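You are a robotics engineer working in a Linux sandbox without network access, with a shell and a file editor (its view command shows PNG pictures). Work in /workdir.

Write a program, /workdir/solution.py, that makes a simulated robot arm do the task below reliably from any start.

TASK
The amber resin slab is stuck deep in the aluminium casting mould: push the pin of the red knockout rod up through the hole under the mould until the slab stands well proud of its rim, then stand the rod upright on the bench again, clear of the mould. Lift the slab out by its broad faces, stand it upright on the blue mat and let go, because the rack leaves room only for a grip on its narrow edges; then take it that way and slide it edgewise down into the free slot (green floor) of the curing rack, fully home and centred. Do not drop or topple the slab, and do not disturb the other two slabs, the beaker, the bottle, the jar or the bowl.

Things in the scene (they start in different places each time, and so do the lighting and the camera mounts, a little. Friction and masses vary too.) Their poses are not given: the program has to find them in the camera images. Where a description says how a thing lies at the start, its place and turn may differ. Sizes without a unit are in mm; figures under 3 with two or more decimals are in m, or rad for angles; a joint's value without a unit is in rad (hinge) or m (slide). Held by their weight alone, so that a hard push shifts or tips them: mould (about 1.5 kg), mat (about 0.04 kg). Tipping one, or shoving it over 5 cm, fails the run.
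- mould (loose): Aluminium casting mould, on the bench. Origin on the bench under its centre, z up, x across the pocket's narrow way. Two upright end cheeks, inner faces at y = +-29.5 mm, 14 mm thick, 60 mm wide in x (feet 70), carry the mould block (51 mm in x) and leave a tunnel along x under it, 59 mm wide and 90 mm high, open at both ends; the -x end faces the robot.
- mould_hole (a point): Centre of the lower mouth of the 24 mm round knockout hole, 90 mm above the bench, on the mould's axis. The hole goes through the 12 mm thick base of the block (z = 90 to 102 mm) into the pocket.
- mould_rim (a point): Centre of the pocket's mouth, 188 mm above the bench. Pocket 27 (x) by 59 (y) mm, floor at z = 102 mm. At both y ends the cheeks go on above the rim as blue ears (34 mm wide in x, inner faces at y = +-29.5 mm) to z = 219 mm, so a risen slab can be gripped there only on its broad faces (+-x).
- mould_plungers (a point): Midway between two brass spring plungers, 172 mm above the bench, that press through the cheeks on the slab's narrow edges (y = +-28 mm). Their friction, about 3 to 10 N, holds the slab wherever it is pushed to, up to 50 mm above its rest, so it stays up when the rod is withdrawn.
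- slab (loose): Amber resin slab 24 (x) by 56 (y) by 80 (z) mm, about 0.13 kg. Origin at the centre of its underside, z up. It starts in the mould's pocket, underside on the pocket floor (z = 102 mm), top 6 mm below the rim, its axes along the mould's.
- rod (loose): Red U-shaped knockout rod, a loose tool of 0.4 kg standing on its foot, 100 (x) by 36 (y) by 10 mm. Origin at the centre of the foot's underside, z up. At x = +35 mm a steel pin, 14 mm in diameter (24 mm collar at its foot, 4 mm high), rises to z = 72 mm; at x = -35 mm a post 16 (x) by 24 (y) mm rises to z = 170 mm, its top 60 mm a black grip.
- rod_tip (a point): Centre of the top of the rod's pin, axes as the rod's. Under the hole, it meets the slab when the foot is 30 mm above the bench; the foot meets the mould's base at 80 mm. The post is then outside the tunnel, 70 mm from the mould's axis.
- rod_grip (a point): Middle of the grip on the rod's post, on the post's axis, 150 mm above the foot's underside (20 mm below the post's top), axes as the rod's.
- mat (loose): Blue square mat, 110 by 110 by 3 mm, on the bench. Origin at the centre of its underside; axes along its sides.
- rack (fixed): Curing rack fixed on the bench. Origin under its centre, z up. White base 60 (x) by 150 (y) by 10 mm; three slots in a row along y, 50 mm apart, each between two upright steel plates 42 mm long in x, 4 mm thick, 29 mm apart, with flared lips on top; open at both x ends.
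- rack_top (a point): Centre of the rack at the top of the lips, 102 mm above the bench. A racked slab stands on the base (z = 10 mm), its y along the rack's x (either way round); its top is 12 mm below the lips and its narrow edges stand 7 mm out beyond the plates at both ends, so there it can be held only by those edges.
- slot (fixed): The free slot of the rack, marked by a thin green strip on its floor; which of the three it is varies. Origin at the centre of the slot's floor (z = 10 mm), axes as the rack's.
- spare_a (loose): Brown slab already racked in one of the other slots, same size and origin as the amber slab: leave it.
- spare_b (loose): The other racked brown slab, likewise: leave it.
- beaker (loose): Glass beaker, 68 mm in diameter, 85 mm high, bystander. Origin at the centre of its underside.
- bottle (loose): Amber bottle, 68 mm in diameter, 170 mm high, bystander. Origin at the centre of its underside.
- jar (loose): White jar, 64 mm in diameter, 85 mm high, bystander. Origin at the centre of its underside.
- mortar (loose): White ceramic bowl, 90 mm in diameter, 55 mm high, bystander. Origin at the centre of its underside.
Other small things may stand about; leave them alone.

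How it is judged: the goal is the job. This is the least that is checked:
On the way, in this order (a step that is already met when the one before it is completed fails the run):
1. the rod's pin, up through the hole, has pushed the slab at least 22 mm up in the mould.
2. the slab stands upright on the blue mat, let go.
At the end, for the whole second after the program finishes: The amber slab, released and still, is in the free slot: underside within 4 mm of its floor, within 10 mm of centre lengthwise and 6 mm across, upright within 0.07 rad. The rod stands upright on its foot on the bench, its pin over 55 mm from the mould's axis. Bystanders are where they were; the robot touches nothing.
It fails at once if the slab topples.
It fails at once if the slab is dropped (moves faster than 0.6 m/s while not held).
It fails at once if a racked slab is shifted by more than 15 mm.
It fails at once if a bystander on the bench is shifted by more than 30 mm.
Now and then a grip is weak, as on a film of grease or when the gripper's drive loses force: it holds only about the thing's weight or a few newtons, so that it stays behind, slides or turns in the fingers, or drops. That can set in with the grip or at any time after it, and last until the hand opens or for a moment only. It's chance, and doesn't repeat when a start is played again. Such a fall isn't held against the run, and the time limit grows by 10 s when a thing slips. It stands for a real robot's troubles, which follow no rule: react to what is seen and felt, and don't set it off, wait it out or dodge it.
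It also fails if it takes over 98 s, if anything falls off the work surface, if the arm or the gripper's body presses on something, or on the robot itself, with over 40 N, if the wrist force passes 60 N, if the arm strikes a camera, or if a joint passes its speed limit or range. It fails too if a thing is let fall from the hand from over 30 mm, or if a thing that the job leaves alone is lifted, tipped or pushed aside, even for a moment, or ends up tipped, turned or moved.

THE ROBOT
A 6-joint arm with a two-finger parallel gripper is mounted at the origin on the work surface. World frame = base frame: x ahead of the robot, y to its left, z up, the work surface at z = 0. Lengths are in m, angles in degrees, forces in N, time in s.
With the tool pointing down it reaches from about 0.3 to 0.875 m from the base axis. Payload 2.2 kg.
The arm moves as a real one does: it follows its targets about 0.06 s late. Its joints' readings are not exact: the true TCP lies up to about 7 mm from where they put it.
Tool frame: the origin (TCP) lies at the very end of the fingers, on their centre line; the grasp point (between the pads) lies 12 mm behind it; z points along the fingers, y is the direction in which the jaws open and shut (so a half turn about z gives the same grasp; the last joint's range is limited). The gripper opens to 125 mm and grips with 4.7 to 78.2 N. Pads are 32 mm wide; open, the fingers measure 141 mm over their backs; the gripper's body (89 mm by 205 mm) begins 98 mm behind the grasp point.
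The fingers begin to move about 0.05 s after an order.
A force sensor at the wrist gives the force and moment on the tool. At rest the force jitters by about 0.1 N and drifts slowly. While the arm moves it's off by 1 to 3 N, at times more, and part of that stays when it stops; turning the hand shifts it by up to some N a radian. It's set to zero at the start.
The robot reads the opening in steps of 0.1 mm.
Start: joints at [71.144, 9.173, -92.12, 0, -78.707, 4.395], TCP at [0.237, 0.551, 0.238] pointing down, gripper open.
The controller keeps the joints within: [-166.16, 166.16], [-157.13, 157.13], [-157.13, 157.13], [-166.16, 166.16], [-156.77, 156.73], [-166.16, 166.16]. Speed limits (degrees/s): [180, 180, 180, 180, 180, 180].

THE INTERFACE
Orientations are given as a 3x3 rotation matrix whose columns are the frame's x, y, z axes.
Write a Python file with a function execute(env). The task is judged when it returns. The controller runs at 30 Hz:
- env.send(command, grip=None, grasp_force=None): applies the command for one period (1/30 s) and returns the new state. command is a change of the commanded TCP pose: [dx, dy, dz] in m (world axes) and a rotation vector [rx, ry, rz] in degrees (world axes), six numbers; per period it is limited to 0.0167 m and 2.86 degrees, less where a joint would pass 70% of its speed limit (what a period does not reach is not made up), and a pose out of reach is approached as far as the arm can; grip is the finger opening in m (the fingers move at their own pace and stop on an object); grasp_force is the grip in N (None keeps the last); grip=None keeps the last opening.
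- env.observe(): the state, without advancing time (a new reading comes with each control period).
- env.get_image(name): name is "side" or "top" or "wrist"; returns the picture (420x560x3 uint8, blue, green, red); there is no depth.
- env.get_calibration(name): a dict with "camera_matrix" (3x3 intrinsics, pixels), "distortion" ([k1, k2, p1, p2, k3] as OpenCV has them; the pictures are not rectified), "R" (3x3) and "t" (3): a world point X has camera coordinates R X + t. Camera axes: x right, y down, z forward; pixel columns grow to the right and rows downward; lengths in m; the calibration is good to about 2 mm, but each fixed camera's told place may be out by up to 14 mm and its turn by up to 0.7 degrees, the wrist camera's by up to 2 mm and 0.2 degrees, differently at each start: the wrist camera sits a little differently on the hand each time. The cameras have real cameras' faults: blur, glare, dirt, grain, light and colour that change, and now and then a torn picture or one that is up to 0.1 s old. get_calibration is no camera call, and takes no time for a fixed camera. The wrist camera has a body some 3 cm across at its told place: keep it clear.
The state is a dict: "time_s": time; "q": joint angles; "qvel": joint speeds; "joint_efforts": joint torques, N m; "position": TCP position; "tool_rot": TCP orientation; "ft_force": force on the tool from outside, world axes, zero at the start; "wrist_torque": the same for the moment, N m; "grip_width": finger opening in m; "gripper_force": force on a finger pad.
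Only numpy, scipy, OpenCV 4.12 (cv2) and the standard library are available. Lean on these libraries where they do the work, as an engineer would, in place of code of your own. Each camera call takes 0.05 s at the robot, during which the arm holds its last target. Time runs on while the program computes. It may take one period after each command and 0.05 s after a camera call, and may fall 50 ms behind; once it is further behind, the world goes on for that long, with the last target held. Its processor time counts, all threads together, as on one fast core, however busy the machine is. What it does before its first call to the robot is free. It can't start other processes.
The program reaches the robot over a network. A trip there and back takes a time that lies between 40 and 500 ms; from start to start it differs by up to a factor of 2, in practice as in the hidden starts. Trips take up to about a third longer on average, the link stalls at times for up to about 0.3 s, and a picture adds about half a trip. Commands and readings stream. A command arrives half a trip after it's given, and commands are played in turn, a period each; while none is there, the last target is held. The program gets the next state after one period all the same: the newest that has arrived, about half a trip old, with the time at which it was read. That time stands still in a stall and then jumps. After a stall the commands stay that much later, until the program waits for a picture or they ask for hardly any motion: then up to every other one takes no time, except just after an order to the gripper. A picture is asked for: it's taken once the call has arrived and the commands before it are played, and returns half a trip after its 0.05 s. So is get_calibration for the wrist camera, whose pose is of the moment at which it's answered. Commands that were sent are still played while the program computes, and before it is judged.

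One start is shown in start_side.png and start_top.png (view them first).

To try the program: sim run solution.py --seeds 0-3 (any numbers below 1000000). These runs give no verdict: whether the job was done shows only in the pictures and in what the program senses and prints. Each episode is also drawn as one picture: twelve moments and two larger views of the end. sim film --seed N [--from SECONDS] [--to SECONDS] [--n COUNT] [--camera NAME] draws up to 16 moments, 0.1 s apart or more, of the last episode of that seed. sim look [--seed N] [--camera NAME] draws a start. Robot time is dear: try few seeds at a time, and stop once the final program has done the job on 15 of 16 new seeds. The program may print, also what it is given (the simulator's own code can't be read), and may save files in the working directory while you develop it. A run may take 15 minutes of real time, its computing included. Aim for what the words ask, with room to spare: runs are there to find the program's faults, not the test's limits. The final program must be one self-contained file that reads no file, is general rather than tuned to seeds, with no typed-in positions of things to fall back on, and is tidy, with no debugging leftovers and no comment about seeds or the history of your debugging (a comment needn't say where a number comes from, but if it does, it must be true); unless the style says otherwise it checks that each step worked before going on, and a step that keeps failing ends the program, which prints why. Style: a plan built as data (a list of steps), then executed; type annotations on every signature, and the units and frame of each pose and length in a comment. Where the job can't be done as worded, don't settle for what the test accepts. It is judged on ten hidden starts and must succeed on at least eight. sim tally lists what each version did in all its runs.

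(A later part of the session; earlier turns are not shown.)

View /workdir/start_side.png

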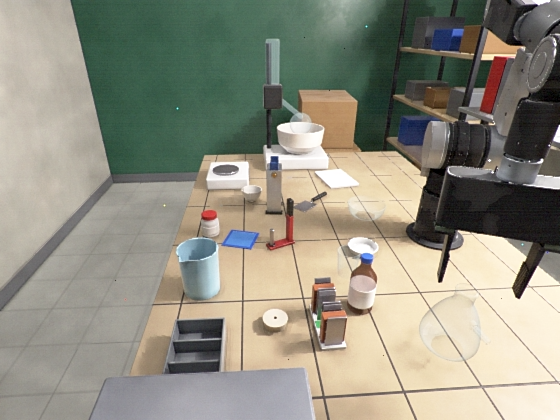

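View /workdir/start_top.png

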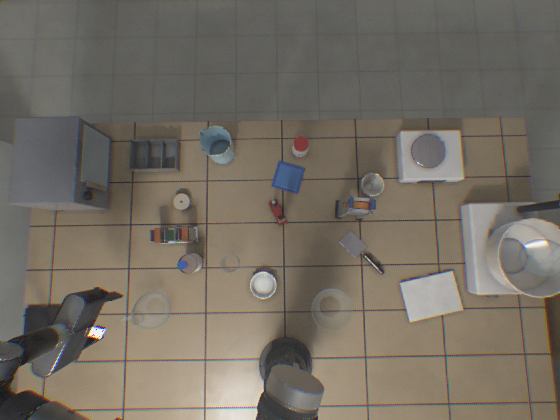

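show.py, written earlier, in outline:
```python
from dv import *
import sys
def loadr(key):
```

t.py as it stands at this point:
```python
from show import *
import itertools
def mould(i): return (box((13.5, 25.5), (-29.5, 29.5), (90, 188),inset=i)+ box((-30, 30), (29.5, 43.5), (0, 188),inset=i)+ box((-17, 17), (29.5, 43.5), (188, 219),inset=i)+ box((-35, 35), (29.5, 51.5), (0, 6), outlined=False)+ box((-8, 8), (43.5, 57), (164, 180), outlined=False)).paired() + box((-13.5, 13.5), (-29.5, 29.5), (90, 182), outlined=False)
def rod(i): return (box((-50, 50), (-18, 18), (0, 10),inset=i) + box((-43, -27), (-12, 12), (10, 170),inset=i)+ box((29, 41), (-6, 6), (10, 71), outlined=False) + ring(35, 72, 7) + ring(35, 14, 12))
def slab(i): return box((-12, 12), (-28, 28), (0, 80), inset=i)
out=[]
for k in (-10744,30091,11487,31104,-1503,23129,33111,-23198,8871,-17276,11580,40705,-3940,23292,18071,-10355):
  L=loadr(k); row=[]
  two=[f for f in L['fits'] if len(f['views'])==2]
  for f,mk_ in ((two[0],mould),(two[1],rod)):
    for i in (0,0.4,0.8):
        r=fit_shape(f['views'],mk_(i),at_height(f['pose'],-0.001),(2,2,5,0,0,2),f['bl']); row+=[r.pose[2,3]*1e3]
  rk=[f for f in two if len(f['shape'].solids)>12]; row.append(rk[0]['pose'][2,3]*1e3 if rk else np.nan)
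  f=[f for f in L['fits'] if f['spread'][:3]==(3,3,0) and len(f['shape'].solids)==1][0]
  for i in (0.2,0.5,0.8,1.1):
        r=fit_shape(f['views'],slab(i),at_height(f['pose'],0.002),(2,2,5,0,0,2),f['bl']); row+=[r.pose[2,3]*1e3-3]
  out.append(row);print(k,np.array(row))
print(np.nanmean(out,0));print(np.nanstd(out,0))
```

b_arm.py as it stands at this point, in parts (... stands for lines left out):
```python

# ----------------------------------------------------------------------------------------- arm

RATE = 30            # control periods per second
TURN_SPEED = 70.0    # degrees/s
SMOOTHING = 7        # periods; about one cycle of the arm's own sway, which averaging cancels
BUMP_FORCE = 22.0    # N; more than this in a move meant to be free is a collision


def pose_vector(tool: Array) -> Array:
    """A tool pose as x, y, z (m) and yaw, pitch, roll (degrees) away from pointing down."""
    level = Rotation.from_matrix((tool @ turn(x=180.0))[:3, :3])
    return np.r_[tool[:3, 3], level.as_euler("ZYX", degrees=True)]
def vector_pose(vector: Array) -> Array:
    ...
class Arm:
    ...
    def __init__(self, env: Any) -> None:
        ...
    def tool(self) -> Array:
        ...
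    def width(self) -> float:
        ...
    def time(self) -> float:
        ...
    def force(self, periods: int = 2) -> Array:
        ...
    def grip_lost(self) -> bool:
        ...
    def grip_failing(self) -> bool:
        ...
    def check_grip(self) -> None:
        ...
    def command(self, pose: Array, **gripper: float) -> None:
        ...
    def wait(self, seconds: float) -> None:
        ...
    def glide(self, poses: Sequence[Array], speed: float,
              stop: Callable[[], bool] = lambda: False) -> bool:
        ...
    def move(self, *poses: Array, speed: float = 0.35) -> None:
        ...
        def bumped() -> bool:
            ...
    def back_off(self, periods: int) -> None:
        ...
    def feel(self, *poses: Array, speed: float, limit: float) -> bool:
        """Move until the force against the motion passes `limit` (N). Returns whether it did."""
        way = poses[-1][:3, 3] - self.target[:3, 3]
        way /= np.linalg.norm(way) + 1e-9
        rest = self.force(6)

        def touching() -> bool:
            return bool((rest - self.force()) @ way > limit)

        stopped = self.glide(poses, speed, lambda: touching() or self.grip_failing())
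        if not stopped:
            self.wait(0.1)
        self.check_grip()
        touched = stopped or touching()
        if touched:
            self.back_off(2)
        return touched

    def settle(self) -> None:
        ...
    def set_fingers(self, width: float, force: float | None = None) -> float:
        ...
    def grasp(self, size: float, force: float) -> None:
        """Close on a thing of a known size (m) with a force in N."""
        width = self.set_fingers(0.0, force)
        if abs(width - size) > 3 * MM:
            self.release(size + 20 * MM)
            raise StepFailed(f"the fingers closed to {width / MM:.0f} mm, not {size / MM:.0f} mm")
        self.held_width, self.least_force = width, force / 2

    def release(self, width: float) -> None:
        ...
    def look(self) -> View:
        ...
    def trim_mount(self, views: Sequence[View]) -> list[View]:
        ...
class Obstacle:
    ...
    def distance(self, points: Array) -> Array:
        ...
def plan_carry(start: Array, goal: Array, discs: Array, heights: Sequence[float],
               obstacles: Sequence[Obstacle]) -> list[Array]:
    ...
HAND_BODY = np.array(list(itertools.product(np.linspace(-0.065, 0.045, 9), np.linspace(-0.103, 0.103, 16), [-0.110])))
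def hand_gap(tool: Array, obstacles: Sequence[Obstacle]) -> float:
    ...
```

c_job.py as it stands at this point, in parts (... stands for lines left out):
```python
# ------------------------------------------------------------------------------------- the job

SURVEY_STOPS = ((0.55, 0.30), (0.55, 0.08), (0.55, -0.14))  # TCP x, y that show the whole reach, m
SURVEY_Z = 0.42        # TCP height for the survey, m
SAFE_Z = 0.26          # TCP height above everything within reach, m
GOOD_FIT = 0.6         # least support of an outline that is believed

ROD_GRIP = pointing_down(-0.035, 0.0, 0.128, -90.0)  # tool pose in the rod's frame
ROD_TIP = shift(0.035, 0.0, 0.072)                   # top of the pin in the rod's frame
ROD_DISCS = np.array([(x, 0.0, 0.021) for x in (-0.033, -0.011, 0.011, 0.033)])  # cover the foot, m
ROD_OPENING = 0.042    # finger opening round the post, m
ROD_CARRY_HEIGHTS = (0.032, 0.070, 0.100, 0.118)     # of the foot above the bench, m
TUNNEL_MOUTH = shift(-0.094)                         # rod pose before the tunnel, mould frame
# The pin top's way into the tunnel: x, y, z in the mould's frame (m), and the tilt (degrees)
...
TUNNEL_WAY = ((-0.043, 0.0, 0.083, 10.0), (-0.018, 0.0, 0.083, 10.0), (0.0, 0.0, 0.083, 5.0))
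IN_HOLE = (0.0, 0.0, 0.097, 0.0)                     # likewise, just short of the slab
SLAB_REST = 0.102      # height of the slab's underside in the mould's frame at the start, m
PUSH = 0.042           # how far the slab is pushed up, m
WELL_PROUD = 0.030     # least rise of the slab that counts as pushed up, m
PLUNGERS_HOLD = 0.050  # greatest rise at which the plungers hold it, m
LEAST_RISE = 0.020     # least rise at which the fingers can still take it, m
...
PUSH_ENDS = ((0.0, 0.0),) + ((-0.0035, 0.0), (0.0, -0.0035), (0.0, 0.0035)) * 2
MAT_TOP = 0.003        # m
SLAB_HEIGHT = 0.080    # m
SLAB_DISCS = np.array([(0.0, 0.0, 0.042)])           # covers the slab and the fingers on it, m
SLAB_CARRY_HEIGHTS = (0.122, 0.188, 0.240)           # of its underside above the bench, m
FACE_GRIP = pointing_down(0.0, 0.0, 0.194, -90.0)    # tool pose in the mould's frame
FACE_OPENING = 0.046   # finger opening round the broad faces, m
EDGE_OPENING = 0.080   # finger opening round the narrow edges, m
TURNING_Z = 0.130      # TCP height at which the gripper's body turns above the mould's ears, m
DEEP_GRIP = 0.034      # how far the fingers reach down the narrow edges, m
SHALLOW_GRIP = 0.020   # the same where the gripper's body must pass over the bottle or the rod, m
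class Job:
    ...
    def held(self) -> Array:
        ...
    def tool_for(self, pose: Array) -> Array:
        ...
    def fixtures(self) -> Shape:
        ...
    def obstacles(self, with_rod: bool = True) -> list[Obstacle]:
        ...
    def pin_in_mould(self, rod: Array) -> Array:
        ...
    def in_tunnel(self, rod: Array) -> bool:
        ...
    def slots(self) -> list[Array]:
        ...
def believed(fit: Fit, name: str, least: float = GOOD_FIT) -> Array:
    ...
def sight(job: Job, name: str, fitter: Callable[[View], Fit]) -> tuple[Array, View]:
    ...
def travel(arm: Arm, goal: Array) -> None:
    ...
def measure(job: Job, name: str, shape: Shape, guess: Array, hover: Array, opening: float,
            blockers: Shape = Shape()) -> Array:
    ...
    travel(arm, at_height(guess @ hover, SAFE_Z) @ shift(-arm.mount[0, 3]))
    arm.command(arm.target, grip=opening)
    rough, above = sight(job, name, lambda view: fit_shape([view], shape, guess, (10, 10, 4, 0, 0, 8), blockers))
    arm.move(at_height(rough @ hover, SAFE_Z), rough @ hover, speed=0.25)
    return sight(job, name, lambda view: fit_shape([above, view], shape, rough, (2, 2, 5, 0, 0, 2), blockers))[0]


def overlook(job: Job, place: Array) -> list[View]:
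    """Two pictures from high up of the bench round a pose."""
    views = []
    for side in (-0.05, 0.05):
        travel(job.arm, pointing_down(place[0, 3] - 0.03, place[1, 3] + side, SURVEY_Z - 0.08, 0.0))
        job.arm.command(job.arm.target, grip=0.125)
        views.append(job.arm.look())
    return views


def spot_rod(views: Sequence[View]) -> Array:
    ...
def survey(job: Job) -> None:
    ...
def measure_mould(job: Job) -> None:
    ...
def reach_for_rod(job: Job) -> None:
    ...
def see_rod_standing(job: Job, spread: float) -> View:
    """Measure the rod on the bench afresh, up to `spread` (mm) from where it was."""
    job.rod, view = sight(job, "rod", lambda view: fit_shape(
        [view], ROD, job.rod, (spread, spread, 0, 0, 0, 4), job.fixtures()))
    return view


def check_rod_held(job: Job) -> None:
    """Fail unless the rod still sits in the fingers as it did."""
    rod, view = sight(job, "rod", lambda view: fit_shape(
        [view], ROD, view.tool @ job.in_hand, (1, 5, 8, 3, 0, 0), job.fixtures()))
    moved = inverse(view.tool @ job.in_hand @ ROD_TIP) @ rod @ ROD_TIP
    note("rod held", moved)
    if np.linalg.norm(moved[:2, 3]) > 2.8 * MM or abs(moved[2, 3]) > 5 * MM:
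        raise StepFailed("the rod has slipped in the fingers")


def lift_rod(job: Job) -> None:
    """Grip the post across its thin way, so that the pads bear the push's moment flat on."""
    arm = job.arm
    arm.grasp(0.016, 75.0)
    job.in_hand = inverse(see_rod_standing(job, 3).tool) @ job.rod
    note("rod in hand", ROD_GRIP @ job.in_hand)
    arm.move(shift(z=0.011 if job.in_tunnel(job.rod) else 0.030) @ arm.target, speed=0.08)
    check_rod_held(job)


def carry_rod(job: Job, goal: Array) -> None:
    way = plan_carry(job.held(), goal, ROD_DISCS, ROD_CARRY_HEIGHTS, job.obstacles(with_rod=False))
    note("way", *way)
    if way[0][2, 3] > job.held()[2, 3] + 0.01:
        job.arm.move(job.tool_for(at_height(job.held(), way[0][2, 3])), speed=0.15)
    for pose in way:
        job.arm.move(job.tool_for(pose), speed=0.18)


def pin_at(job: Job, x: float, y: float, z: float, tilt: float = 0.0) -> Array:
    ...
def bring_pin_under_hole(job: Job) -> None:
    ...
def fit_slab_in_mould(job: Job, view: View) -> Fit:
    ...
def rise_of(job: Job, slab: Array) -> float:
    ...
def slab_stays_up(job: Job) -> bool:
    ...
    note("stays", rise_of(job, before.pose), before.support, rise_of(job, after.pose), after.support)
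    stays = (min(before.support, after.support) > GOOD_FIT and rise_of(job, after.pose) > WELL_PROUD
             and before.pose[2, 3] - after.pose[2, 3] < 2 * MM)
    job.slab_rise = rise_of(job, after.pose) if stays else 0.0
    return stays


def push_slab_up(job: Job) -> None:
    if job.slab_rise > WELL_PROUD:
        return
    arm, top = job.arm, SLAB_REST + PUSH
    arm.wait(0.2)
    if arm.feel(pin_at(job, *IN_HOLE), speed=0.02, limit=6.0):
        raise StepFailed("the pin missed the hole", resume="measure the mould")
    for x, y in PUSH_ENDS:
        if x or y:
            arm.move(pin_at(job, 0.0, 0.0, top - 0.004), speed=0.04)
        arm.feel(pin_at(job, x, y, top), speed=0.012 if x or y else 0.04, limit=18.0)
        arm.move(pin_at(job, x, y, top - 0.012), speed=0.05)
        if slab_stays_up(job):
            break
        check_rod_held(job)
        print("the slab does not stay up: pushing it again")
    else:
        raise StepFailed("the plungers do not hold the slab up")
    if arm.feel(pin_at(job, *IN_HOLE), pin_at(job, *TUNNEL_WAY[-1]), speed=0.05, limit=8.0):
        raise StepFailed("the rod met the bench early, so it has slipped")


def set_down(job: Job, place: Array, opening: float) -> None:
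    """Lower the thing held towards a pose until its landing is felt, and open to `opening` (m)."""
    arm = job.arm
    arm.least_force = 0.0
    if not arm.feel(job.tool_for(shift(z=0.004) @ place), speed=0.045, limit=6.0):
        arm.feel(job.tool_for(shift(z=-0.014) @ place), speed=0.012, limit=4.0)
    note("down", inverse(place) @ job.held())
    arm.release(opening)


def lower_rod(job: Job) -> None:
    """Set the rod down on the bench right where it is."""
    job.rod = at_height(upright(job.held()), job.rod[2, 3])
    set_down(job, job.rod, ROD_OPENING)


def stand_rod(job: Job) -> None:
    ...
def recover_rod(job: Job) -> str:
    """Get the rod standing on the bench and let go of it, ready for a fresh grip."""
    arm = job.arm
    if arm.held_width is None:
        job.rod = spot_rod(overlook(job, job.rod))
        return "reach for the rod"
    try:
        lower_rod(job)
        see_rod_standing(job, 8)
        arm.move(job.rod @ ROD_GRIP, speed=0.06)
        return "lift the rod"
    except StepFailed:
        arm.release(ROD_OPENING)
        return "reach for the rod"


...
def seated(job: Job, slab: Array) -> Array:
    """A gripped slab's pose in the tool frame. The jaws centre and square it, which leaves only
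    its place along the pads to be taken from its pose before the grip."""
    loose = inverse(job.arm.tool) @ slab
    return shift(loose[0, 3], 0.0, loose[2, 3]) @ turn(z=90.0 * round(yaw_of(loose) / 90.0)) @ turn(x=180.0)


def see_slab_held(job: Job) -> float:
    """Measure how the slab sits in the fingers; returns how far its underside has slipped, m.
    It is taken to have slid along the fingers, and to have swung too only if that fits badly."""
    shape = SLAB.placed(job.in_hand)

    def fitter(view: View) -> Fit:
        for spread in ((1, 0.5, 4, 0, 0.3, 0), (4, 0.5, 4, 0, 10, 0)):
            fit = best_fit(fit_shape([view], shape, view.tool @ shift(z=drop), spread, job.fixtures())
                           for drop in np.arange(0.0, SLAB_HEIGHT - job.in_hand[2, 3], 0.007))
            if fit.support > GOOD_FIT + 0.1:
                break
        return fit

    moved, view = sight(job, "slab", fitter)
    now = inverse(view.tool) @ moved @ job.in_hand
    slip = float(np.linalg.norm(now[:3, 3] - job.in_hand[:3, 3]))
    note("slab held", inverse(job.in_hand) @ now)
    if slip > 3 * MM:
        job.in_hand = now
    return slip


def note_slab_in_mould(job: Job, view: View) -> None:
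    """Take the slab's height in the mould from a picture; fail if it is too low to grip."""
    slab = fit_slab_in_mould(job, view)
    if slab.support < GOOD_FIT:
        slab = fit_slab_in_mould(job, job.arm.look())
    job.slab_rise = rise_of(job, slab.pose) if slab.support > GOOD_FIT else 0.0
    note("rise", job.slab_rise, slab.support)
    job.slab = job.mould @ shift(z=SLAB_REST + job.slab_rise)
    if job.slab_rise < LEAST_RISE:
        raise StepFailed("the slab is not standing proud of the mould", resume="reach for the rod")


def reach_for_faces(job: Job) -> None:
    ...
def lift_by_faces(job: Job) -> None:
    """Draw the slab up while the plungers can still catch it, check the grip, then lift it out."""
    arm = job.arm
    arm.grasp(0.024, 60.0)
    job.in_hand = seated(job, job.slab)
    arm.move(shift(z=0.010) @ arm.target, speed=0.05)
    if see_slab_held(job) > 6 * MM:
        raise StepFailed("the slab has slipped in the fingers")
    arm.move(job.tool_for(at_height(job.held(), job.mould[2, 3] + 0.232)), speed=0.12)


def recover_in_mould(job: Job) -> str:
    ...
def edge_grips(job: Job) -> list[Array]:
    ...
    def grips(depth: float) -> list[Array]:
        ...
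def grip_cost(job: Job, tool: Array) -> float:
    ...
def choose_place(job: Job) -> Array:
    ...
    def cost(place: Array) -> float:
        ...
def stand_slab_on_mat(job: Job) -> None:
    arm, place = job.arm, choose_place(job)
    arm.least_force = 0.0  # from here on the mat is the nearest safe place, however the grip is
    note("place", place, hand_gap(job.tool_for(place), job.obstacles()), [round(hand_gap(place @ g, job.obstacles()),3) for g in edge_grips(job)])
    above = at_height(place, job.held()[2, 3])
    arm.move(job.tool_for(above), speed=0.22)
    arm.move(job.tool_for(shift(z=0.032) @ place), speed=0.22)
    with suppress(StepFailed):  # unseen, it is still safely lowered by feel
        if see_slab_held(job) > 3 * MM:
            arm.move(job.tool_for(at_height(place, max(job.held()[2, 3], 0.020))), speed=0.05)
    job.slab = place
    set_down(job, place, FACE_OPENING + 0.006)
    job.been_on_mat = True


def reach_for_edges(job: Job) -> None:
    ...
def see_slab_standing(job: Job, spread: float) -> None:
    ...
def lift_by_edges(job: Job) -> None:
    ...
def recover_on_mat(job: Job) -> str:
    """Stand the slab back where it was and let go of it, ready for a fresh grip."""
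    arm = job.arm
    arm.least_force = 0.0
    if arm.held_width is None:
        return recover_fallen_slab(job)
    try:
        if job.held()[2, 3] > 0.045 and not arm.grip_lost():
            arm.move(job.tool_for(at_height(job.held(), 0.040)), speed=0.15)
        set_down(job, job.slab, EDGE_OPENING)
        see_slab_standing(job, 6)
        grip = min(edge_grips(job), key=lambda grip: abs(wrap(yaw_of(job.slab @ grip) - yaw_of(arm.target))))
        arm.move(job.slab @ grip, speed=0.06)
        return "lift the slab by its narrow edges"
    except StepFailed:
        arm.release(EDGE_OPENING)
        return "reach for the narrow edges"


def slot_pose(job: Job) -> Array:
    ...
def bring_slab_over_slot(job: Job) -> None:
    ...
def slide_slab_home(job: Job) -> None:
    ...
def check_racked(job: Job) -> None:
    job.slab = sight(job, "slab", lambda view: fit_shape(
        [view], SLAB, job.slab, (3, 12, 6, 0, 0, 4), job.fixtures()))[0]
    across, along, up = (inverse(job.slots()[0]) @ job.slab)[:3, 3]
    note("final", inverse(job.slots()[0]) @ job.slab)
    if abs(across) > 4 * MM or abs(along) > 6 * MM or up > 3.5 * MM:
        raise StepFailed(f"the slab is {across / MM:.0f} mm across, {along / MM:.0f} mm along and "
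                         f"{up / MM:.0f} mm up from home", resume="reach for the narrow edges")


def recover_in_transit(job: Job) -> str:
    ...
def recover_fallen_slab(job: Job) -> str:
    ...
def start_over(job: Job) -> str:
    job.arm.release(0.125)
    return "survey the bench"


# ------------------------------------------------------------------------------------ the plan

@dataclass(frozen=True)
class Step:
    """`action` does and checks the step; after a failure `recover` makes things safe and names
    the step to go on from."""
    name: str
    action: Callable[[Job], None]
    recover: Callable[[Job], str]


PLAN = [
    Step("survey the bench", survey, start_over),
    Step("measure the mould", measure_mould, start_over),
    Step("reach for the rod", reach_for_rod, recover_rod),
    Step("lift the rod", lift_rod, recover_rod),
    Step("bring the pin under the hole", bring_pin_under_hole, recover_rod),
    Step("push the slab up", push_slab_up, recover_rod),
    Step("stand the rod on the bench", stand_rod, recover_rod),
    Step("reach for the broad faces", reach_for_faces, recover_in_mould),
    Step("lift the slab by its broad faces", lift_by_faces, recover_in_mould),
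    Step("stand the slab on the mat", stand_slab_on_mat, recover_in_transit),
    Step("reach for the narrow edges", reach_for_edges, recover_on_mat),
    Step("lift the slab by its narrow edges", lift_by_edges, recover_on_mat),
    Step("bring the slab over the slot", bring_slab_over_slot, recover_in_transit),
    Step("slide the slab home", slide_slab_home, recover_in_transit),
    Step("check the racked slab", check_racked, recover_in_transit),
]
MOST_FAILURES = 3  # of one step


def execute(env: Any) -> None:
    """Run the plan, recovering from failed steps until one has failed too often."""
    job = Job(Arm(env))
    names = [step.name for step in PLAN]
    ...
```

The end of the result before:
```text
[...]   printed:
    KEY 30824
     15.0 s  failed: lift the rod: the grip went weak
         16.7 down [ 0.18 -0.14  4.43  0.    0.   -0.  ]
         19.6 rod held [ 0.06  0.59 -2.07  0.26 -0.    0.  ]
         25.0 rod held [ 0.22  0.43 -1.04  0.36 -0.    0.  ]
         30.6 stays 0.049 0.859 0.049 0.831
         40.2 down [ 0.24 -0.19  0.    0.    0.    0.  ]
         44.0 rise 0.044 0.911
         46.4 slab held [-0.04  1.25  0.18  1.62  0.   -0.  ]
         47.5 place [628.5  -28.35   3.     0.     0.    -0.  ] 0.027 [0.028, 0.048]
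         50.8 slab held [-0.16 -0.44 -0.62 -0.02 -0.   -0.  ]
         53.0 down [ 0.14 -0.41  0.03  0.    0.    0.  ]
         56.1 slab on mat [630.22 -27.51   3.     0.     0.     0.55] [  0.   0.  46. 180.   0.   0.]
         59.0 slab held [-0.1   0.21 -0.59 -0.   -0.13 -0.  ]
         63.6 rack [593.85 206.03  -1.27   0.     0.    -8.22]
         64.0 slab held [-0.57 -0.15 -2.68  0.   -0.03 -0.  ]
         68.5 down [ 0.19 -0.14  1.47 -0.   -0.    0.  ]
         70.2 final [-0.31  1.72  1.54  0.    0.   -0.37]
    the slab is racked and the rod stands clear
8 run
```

```bash
cd /workdir; cat > t.py <<'E'
from show import *
P=[]
for k,t0,t1 in ((17256,14,30),(-2895,0,59)):
  L=loadr(k); plot(L,t0,t1); im=cv2.imread('f.png');P.append(np.vstack([im[:660],im[880:]]))
cv2.imwrite('f.png',np.vstack(P))
L=loadr(17256);ims=[draw(f['views'][-1],f['shape'],f['pose'],z=2.4,size=200,bl=f['bl']+f['views'][-1].fingers(),txt='%.1f %.2f'%(f['t'],f['sup'])) for f in L['fits'] if 14<f['t']<19]
tile(ims,3,'m.png')
E
python3 t.py; grep -A12 "seed 2[134]:" log_16-19,21-24.txt | grep -e way -e seed -e survey
```

View /workdir/f.png

View /workdir/m.png

```text
seed 21: ran (65.35 s, 1.05 s of it while the program computed)
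         5.3 survey [706.  76.   0.   0.   0.   9.] [589. -83.   0.   0.   0. -12.] [493.02   9.83   0.     0.     0.    16.83] [508. 178.   0.   0.   0.   0.] [0.56, 0.36, 0.43]
      5.3 s  done: survey the bench
         15.8 way [496.78 -67.69  32.     0.     0.   -10.58]
seed 23: ran (59.14 s, 1.08 s of it while the program computed)
         5.0 survey [520. 118.   0.   0.   0.  -3.] [601. -62.   0.   0.   0. -12.] [459.02 -29.16   0.     0.     0.   -17.42] [643. 214.   0.   0.   0.   6.] [0.37, 0.61, 0.36]
      5.0 s  done: survey the bench
         15.4 way [510.03 -47.58  32.     0.     0.    -9.99]
seed 24: ran (71.55 s, 1.23 s of it while the program computed)
         5.1 survey [616. -50.   0.   0.   0.   3.] [ 505. -152.    0.    0.    0.    0.] [433.34 141.26   0.     0.     0.     1.5 ] [592. 208.   0.   0.   0.  -6.] [0.38, 0.55, 0.31]
      5.1 s  done: survey the bench
```

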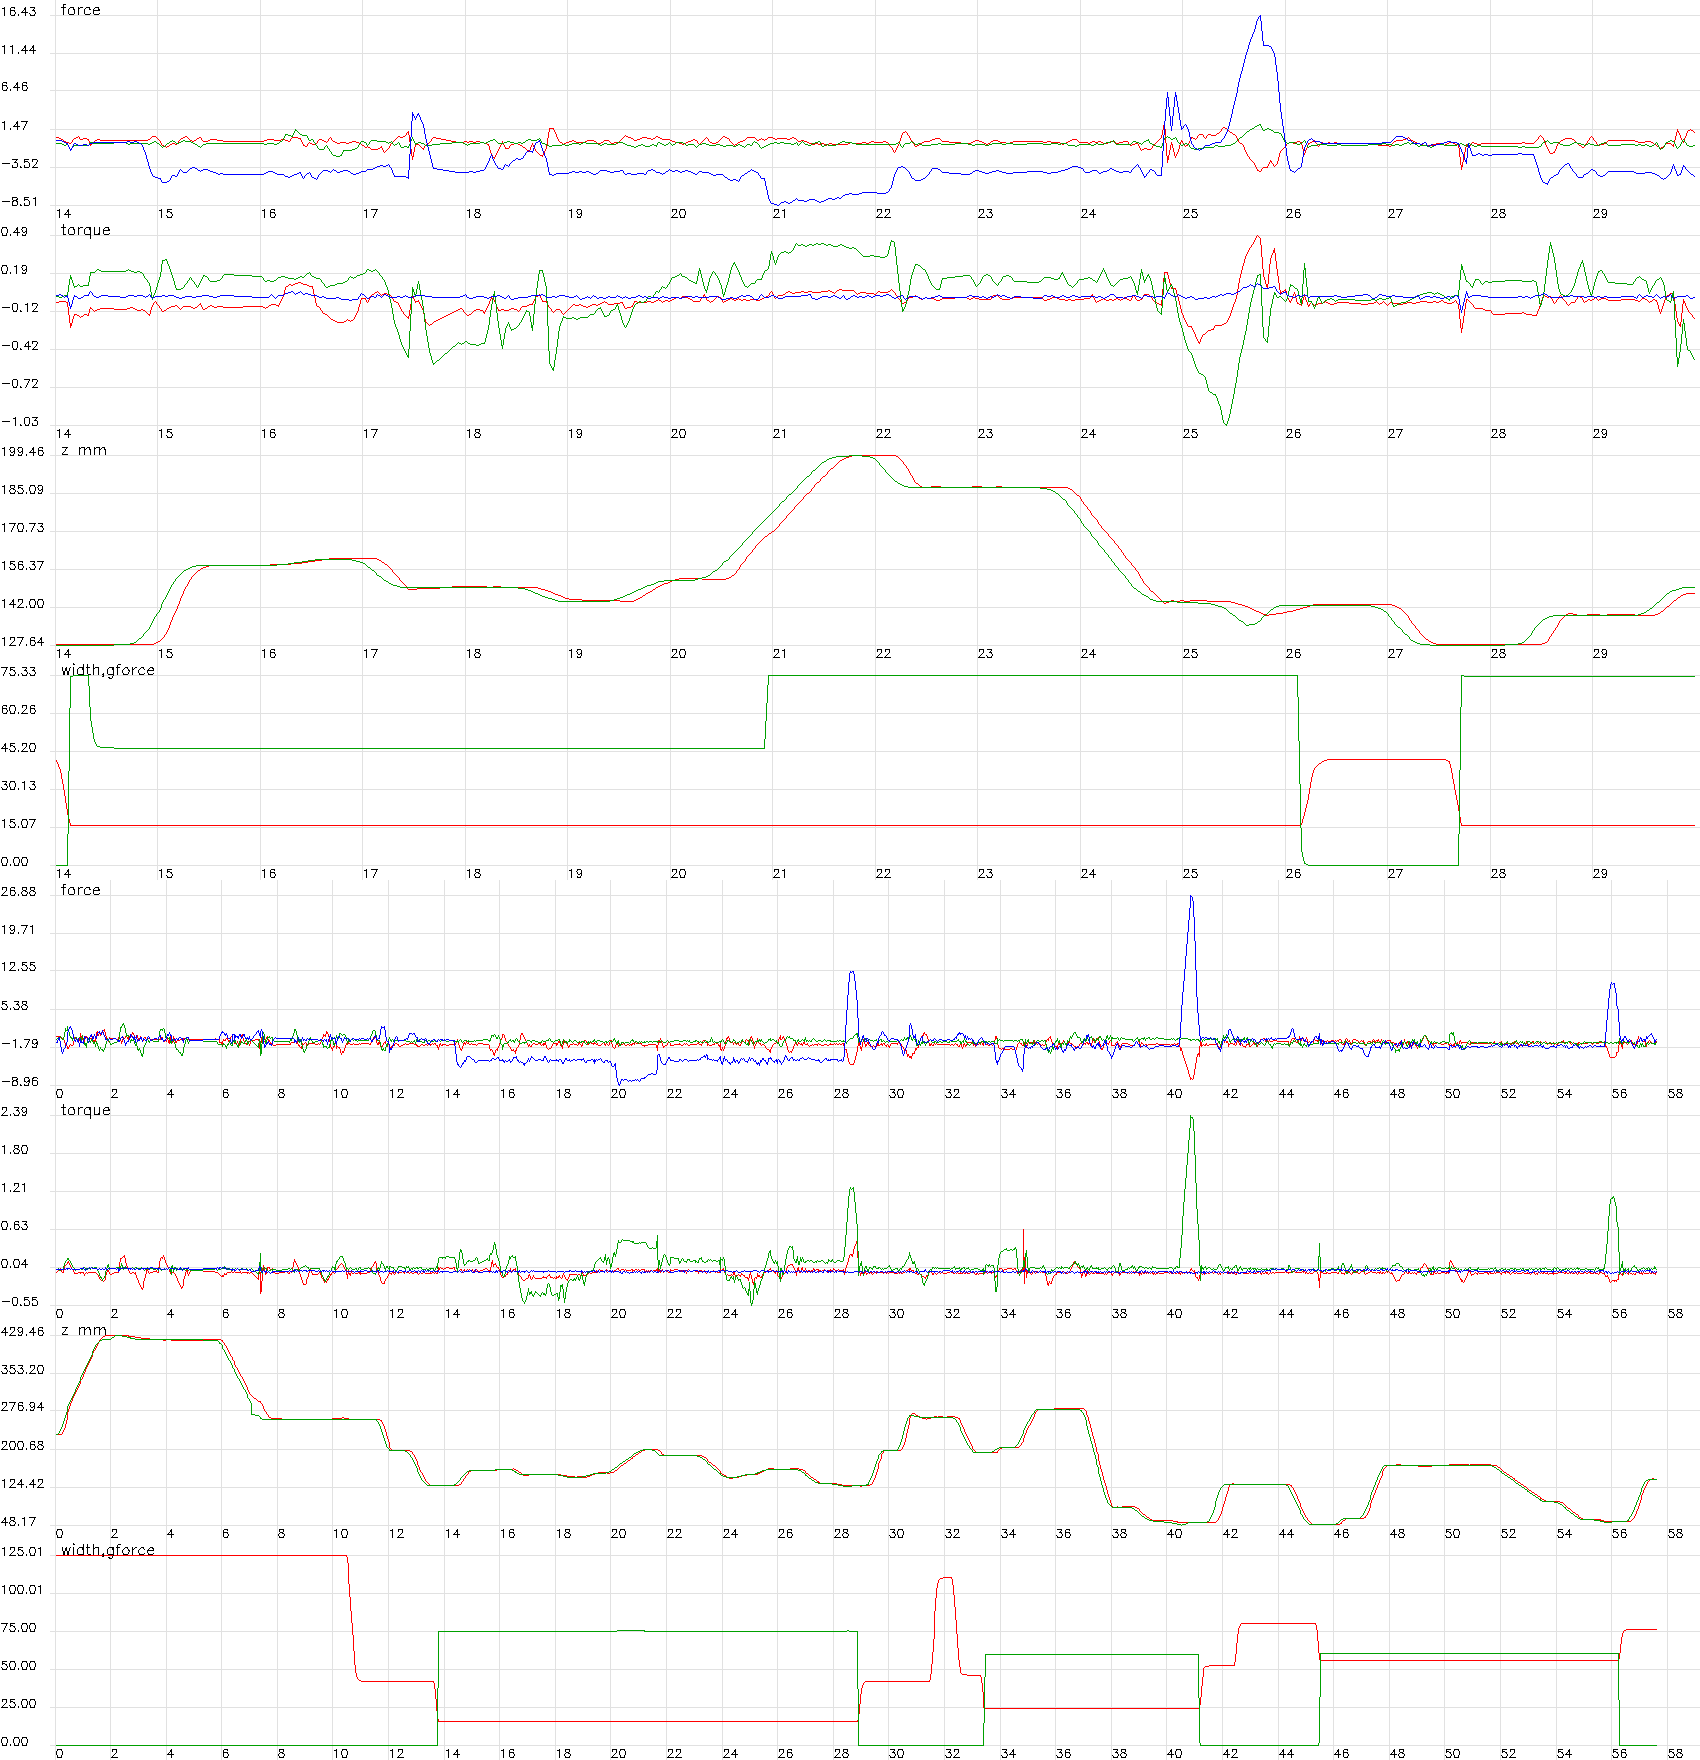

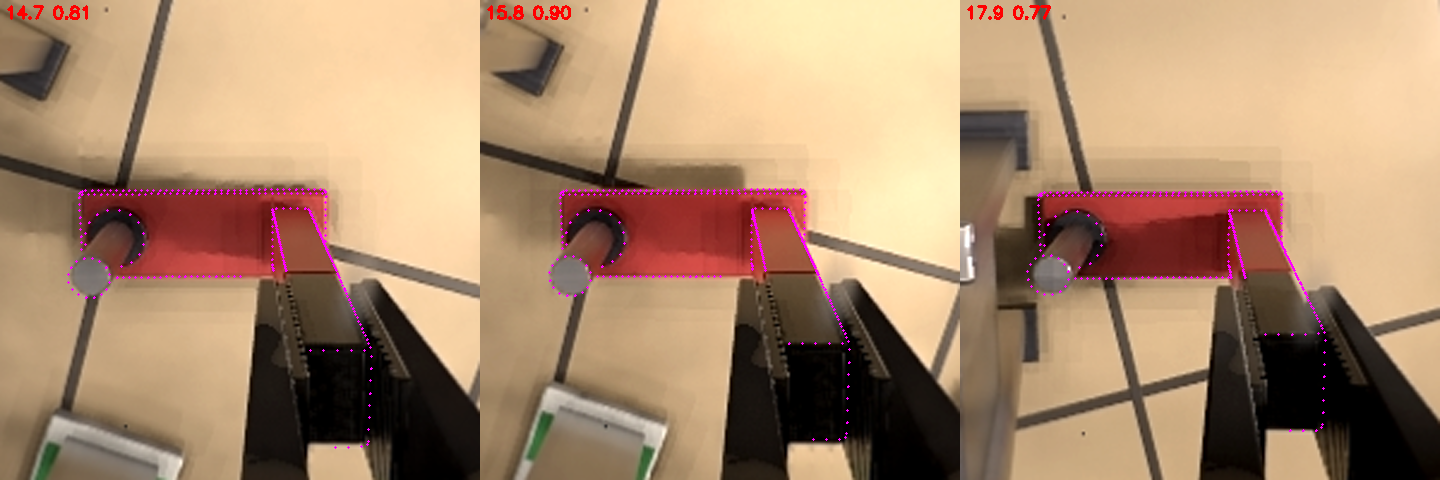

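```bash
cd /workdir; cat > t.py <<'E'
from show import *
import glob
L=loadr(-2895)
for p,s in L['tgt']:
    if 39.6<s['time_s']<41.0: print('%.3f %.1f %.1f %.1f'%(s['time_s'],p[2,3]*1e3,s['position'][2]*1e3,s['ft_force'][2]),end=' | ')
print()
for f in glob.glob('d/r_*.pkl'):
    L=pickle.load(open(f,'rb'));T=np.array([s['time_s'] for p,s in L['tgt']]);G=np.array([s['gripper_force'] for p,s in L['tgt']])
    st=np.diff(T)==0; runs=[len(list(g)) for k,g in itertools.groupby(st) if k]
    print(f,runs[:20],[ (int(k*3),len(list(g))) for k,g in itertools.groupby(np.round(G/3)) if k>0])
E
python3 t.py
```

```text
39.633 56.2 56.4 -1.8 | 39.658 56.2 56.5 -1.7 | 39.700 56.2 56.5 -1.7 | 39.733 56.1 56.5 -1.6 | 39.733 56.1 56.5 -1.6 | 39.733 56.0 56.5 -1.6 | 39.733 55.9 56.5 -1.6 | 39.733 55.7 56.5 -1.6 | 39.733 55.5 56.5 -1.6 | 39.733 55.2 56.5 -1.6 | 39.733 54.9 56.5 -1.6 | 39.733 54.5 56.5 -1.6 | 40.033 54.2 56.4 -1.7 | 40.067 53.8 56.5 -1.7 | 40.100 53.4 56.5 -1.7 | 40.133 53.0 56.4 -1.7 | 40.167 52.6 56.4 -1.7 | 40.200 52.2 56.3 -1.6 | 40.233 51.8 56.1 -1.5 | 40.267 51.4 55.8 -1.5 | 40.300 51.0 55.4 -1.5 | 40.333 50.6 55.0 -1.7 | 40.367 50.2 54.5 -1.7 | 40.400 49.8 54.1 -1.8 | 40.433 49.4 53.6 -1.7 | 40.467 49.0 53.2 -1.2 | 40.500 48.6 53.2 0.9 | 40.525 48.2 53.1 4.7 | 40.567 48.3 53.1 7.4 | 40.600 48.6 53.1 9.6 | 40.633 49.2 53.0 11.8 | 40.667 49.9 53.0 14.1 | 40.700 50.8 53.0 16.4 | 40.733 51.7 53.0 18.7 | 40.767 52.4 53.0 21.0 | 40.800 52.8 53.0 23.3 | 40.833 53.1 53.0 25.5 | 40.867 53.2 53.0 26.9 | 40.900 53.2 53.0 26.6 | 40.933 53.2 53.0 26.5 | 40.958 53.2 53.0 25.3 | 
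d/r_11487.pkl [1, 1, 1, 4, 2, 1, 2] [(75, 490), (60, 242), (60, 330)]
d/r_-2895.pkl [6, 8] [(75, 426), (60, 223), (3, 1), (3, 1), (60, 300)]
d/r_11580.pkl [2, 2, 6, 7, 5, 3, 1, 3] [(75, 547), (51, 249), (48, 13), (48, 1), (51, 5), (21, 1), (6, 3), (3, 35)]
d/r_30091.pkl [2, 2] [(75, 489), (60, 218), (60, 315)]
d/r_9510.pkl [3, 5] [(75, 512), (60, 214), (60, 300)]
d/r_23129.pkl [7, 2, 2, 2, 1] [(75, 517), (60, 226), (3, 1), (60, 334), (6, 1)]
d/r_17256.pkl [] [(75, 6), (60, 1), (48, 2), (45, 173), (75, 144), (6, 1), (75, 171), (60, 222), (3, 1), (60, 313), (3, 1)]
d/r_31287.pkl [7, 1] [(75, 527), (60, 207), (3, 1), (60, 305)]
d/r_20004.pkl [7, 1, 1, 2] [(75, 532), (6, 1), (60, 223), (60, 327), (3, 1)]
d/r_31104.pkl [3, 7, 4, 5, 4, 1, 7, 1] [(3, 1), (75, 5), (69, 1), (60, 3), (57, 202), (75, 266), (9, 1), (60, 5), (45, 1), (27, 1), (24, 4), (60, 213), (3, 1), (60, 322), (60, 283), (3, 1)]
d/r_8871.pkl [6, 2, 2, 6] [(75, 579), (60, 272), (60, 93), (30, 1), (27, 2), (24, 276)]
d/r_-23198.pkl [6, 1, 4, 4, 1, 4, 1] [(75, 536), (60, 299), (60, 69), (18, 1), (12, 1), (60, 123), (60, 366)]
d/r_31440.pkl [3, 1, 4, 1] [(75, 531), (60, 233), (60, 344)]
d/r_-3940.pkl [3, 5, 1, 1, 2, 3, 1, 5, 1] [(75, 571), (3, 1), (48, 4), (51, 1), (27, 1), (24, 15), (51, 219), (51, 5), (27, 1), (9, 1), (6, 21), (51, 285)]
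d/r_30824.pkl [1, 6, 2, 6] [(75, 26), (57, 1), (30, 1), (27, 1), (75, 55), (6, 1), (75, 636), (9, 1), (60, 219), (60, 309), (3, 1)]
d/r_23292.pkl [6, 1, 5, 2, 1] [(75, 529), (51, 259), (51, 356)]
d/r_33111.pkl [1, 1, 4, 6, 3, 1] [(75, 626), (60, 272), (60, 100), (60, 383), (3, 1)]
d/r_-1503.pkl [1, 2] [(75, 576), (9, 1), (60, 5), (33, 1), (12, 1), (9, 4), (60, 257), (60, 323), (3, 1)]
d/r_31080.pkl [1, 1, 4, 7] [(75, 528), (60, 250), (60, 299)]
d/r_11052.pkl [2, 1, 1, 2, 3, 4, 4, 2, 6] [(75, 19), (39, 1), (30, 5), (75, 26), (6, 1), (3, 1), (75, 773), (9, 1), (60, 33), (21, 1), (15, 2), (12, 15), (60, 12), (3, 1), (60, 62), (6, 1), (60, 11), (33, 1), (24, 3), (21, 2), (60, 1), (6, 1), (75, 776), (9, 1), (60, 279), (3, 1)]
d/r_-17276.pkl [4, 1, 6, 3, 1] [(75, 640), (60, 287), (60, 354)]
d/r_-10355.pkl [1, 1, 1, 4, 3, 3, 4, 2] [(75, 533), (51, 37), (39, 1), (36, 211), (51, 5), (21, 1), (9, 1), (6, 21), (51, 264)]
d/r_-10744.pkl [4, 4, 1, 3, 1] [(75, 523), (9, 1), (60, 6), (42, 1), (36, 29), (60, 178), (3, 1), (60, 5), (54, 1), (51, 1), (48, 328)]
d/r_40705.pkl [3] [(75, 560), (51, 244), (51, 350)]
d/r_18071.pkl [2, 3, 3, 1] [(75, 488), (48, 235), (51, 342)]
```

```bash
cd /workdir; python3 - <<'E'
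def sub(s,a,b):
    assert s.count(a)==1,(s.count(a),a); return s.replace(a,b)
def between(s,a,b,new):
    i=s.index(a); j=s.index(b,i); return s[:i]+new+s[j:]
s=open('b_arm.py').read()
s=sub(s,"width, force / 2","width, WEAK_SHARE * force")
s=sub(s,"BUMP_FORCE =","WEAK_SHARE = 0.88    # a pad force below this share of the ordered one is a weak grip\nBUMP_FORCE =")
s=sub(s,'''        stopped = self.glide(poses, speed, lambda: touching() or self.grip_failing())
''','''        def must_stop() -> bool:
            for _ in range(RATE):  # while the link stalls nothing can be felt, so do not go on
                if self.states[-1]["time_s"] > self.states[-2]["time_s"]:
                    break
                self.command(self.target)
            return touching() or self.grip_failing()

        stopped = self.glide(poses, speed, must_stop)
''')
open('b_arm.py','w').write(s)
s=open('c_job.py').read()
s=between(s,'def see_slab_held','def note_slab_in_mould','')
s=between(s,'def check_rod_held','def lift_rod','''def check_rod_held(job: Job) -> None:
    if see_held(job, "rod", ROD, ROD_HEIGHT) > 3.5 * MM:
        raise StepFailed("the rod has slipped in the fingers")


''')
s=sub(s,'def overlook','''def see_held(job: Job, name: str, shape: Shape, height: float) -> float:
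    """Measure how a thing of some height (m) sits in the fingers; returns how far its underside
    has slipped, m. It is taken to have slid along them, and swung too only if that fits badly."""
    in_tool = shape.placed(job.in_hand)

    def fitter(view: View) -> Fit:
        for spread in ((1, 0.5, 4, 0, 0.3, 0), (4, 0.5, 4, 0, 10, 0)):
            fit = best_fit(fit_shape([view], in_tool, view.tool @ shift(z=drop), spread, job.fixtures())
                           for drop in np.arange(0.0, max(height - job.in_hand[2, 3], MM), 0.007))
            if fit.support > GOOD_FIT + 0.1:
                break
        return fit

    moved, view = sight(job, name, fitter)
    now = inverse(view.tool) @ moved @ job.in_hand
    slip = float(np.linalg.norm(now[:3, 3] - job.in_hand[:3, 3]))
    note(name + " held", inverse(job.in_hand) @ now)
    if slip > 3 * MM:
        job.in_hand = now
    return slip


def set_down(job: Job, place: Array, opening: float) -> None:
    """Lower the thing held towards a pose until its landing is felt, and open to `opening` (m)."""
    arm = job.arm
    arm.least_force = 0.0
    landed = (job.held()[2, 3] > place[2, 3] + 0.006
              and arm.feel(job.tool_for(shift(z=0.005) @ place), speed=0.04, limit=5.0))
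    if not landed:
        arm.feel(job.tool_for(shift(z=-0.008) @ place), speed=0.012, limit=2.2)
    note("down", inverse(place) @ job.held())
    arm.release(opening)


def overlook''')
i=s.index('def set_down',s.index('def push_slab_up')); s=s[:i]+s[s.index('def lower_rod'):]
s=s.replace("see_slab_held(job)",'see_held(job, "slab", SLAB, SLAB_HEIGHT)')
s=sub(s,"ROD_GRIP = ","ROD_HEIGHT = 0.170     # m\nROD_GRIP = ")
s=sub(s,'''    if way[0][2, 3] > job.held()[2, 3] + 0.01:
        job.arm.move(job.tool_for(at_height(job.held(), way[0][2, 3])), speed=0.15)
    for pose in way:
        job.arm.move(job.tool_for(pose), speed=0.18)
''','''    arm, height, least_force = job.arm, way[0][2, 3], job.arm.least_force
    if height > ROD_CARRY_HEIGHTS[0]:
        arm.move(job.tool_for(at_height(job.held(), height)), speed=0.15)
        arm.least_force = 0.0  # there is no setting it down while it is over other things
    for pose in way:
        arm.move(job.tool_for(pose), speed=0.18)
    arm.least_force = least_force
''')
s=sub(s,"MOST_FAILURES = 3","MOST_FAILURES = 5")
open('c_job.py','w').write(s)
E
cat > exp.py <<'E'

def _once(name,pre):
    i=[s.name for s in PLAN].index(name); st=PLAN[i]; done=[]
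    def act(job):
        if not done: done.append(1); print('INJECT',name); pre(job)
        st.action(job)
    PLAN[i]=Step(st.name,act,st.recover)
def _fail(job): raise StepFailed('injected')
def _mould(job):
    job.mould=job.mould@shift(0.003,0.009); job.arm.move(pin_at(job,*TUNNEL_WAY[-1]),speed=.03)
def _rack(job): job.rack=job.rack@shift(0,0.009)
_ex2=execute
def execute(env):
    key=int(env.get_calibration('top')['t'][0]*1e6)
    if key==31287: _once('reach for the rod',_fail); _once('push the slab up',_mould)
    else: _once('reach for the narrow edges',_fail); _once('slide the slab home',_rack)
    _ex2(env)
E
cat a_vision.py b_arm.py c_job.py z_dev.py exp.py > dev2.py; sim run dev2.py --seeds 22,23
```

```text
seed 22: ran (79.23 s, 1.23 s of it while the program computed)
  peaks (forces smoothed over 0.04 s; joint_speed as a share of its limit): {'wrist_N': 18.06, 'joint_speed': 0.43}
  printed:
    KEY 31287
         5.3 survey [637.  49.   0.   0.   0.   9.] [ 604. -140.    0.    0.    0.    6.] [497.73 119.9    0.     0.     0.   -18.93] [565. 244.   0.   0.   0.  12.] [0.52, 0.37, 0.63]
      5.3 s  done: survey the bench
      8.9 s  done: measure the mould
    INJECT reach for the rod
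      8.9 s  failed: reach for the rod: injected
     17.4 s  done: reach for the rod
         18.1 rod in hand [-0.11  0.12  0.13 -0.   -0.01  0.11]
         19.3 rod held [-0.04  0.07 -0.27 -0.07  0.    0.  ]
     19.3 s  done: lift the rod
         19.3 way [503.4  -55.57  32.     0.     0.    -3.16] [ 509.29 -150.72   32.      0.      0.      5.51]
         23.1 rod held [-0.12  0.32 -0.76  0.04 -0.   -0.  ]
     24.3 s  done: bring the pin under the hole
    INJECT push the slab up
     25.9 s  failed: push the slab up: the pin missed the hole
         26.7 down [ 2.54 -1.21 18.74  0.    0.38  0.  ]
     31.1 s  done: measure the mould
     35.0 s  done: reach for the rod
         35.7 rod in hand [-0.07  0.29  0.2  -0.02 -0.01  0.39]
         36.8 rod held [ 0.01  0.25 -0.68  0.07 -0.   -0.  ]
     36.8 s  done: lift the rod
     37.5 s  done: bring the pin under the hole
         41.8 stays 0.041 0.853 0.041 0.838
     43.2 s  done: push the slab up
         44.6 way [497.73 119.9   32.     0.     0.   -18.93]
         48.9 down [ 0.17 -0.26  0.37 -0.    0.   -0.  ]
     50.3 s  done: stand the rod on the bench
         52.5 rise 0.041 0.945
     53.6 s  done: reach for the broad faces
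         54.8 slab held [-0.11 -0.23 -0.92  0.01 -0.    0.  ]
     55.8 s  done: lift the slab by its broad faces
         55.8 place [637.  49.   3.   0.   0. -45.] 0.06 [0.03, 0.016]
         58.9 slab held [ 0.07  0.03 -0.77 -0.02 -0.    0.  ]
         61.1 down [ 0.16 -0.25  0.26 -0.    0.    0.  ]
     61.5 s  done: stand the slab on the mat
         64.2 slab on mat [638.96  49.39   3.     0.     0.   -45.27] [  0.   0.  60. 180.   0.   0.]
     65.2 s  done: reach for the narrow edges
         66.8 slab held [-0.13  0.33 -0.09  0.    0.05  0.  ]
     68.0 s  done: lift the slab by its narrow edges
         68.0 way [547.33 327.14 122.     0.     0.   -78.  ]
         71.3 rack [567.12 241.63  -0.     0.     0.    13.26]
         71.6 slab held [-0.68 -0.26 -1.94 -0.   -0.03  0.  ]
     71.6 s  done: bring the slab over the slot
         76.3 down [ 0.22 -0.21  0.5  -0.    0.   -0.  ]
     77.5 s  done: slide the slab home
         77.8 final [-0.33 -0.56 -0.75  0.    0.    0.83]
     77.8 s  done: check the racked slab
    the slab is racked and the rod stands clear
seed 23: ran (48.02 s, 1.31 s of it while the program computed)
  peaks (forces smoothed over 0.04 s; joint_speed as a share of its limit): {'wrist_N': 8.77, 'joint_speed': 0.45}
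  printed:
    KEY -2895
         5.0 survey [520. 118.   0.   0.   0.  -3.] [601. -62.   0.   0.   0. -12.] [459.02 -29.16   0.     0.     0.   -17.42] [643. 214.   0.   0.   0.   6.] [0.37, 0.61, 0.36]
      5.0 s  done: survey the bench
      9.4 s  done: measure the mould
     13.4 s  done: reach for the rod
         14.2 rod in hand [-1.13 -0.2  -0.21 -0.   -0.01  0.29]
         15.3 rod held [ 0.02  0.15  0.07  0.09 -0.   -0.  ]
     15.3 s  done: lift the rod
         15.3 way [510.05 -47.56  32.     0.     0.   -10.02]
         17.4 rod held [ 0.06  0.2  -0.45  0.06 -0.   -0.  ]
     18.7 s  done: bring the pin under the hole
         23.1 stays 0.043 0.873 0.041 0.824
     24.5 s  done: push the slab up
         25.9 way [459.02 -29.16  32.     0.     0.   -17.42]
         28.9 down [ 0.07 -0.34  0.02 -0.    0.   -0.  ]
     30.4 s  done: stand the rod on the bench
         32.2 rise 0.043 0.793
     33.3 s  done: reach for the broad faces
         34.5 slab held [ 0.01 -0.04 -1.5   0.   -0.   -0.  ]
     35.6 s  done: lift the slab by its broad faces
         35.6 place [520. 118.   3.   0.   0. -45.] 0.035 [0.045, 0.045]
         38.8 slab held [-0.1  -0.39 -1.03  0.    0.    0.  ]
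         41.2 down [ 0.12 -0.34  1.19 -0.    0.    0.  ]
     41.5 s  done: stand the slab on the mat
    INJECT reach for the narrow edges
     41.5 s  failed: reach for the narrow edges: injected
         46.6 fallen [384.91 332.93  -0.08   0.     0.    43.65] 0.299
    giving up: no way to recover, because the fallen slab is not standing upright
seed 22 drawn, picture: /workdir/pics/film_44_22.png
seed 23 drawn, picture: /workdir/pics/film_44_23.png
2 run
```

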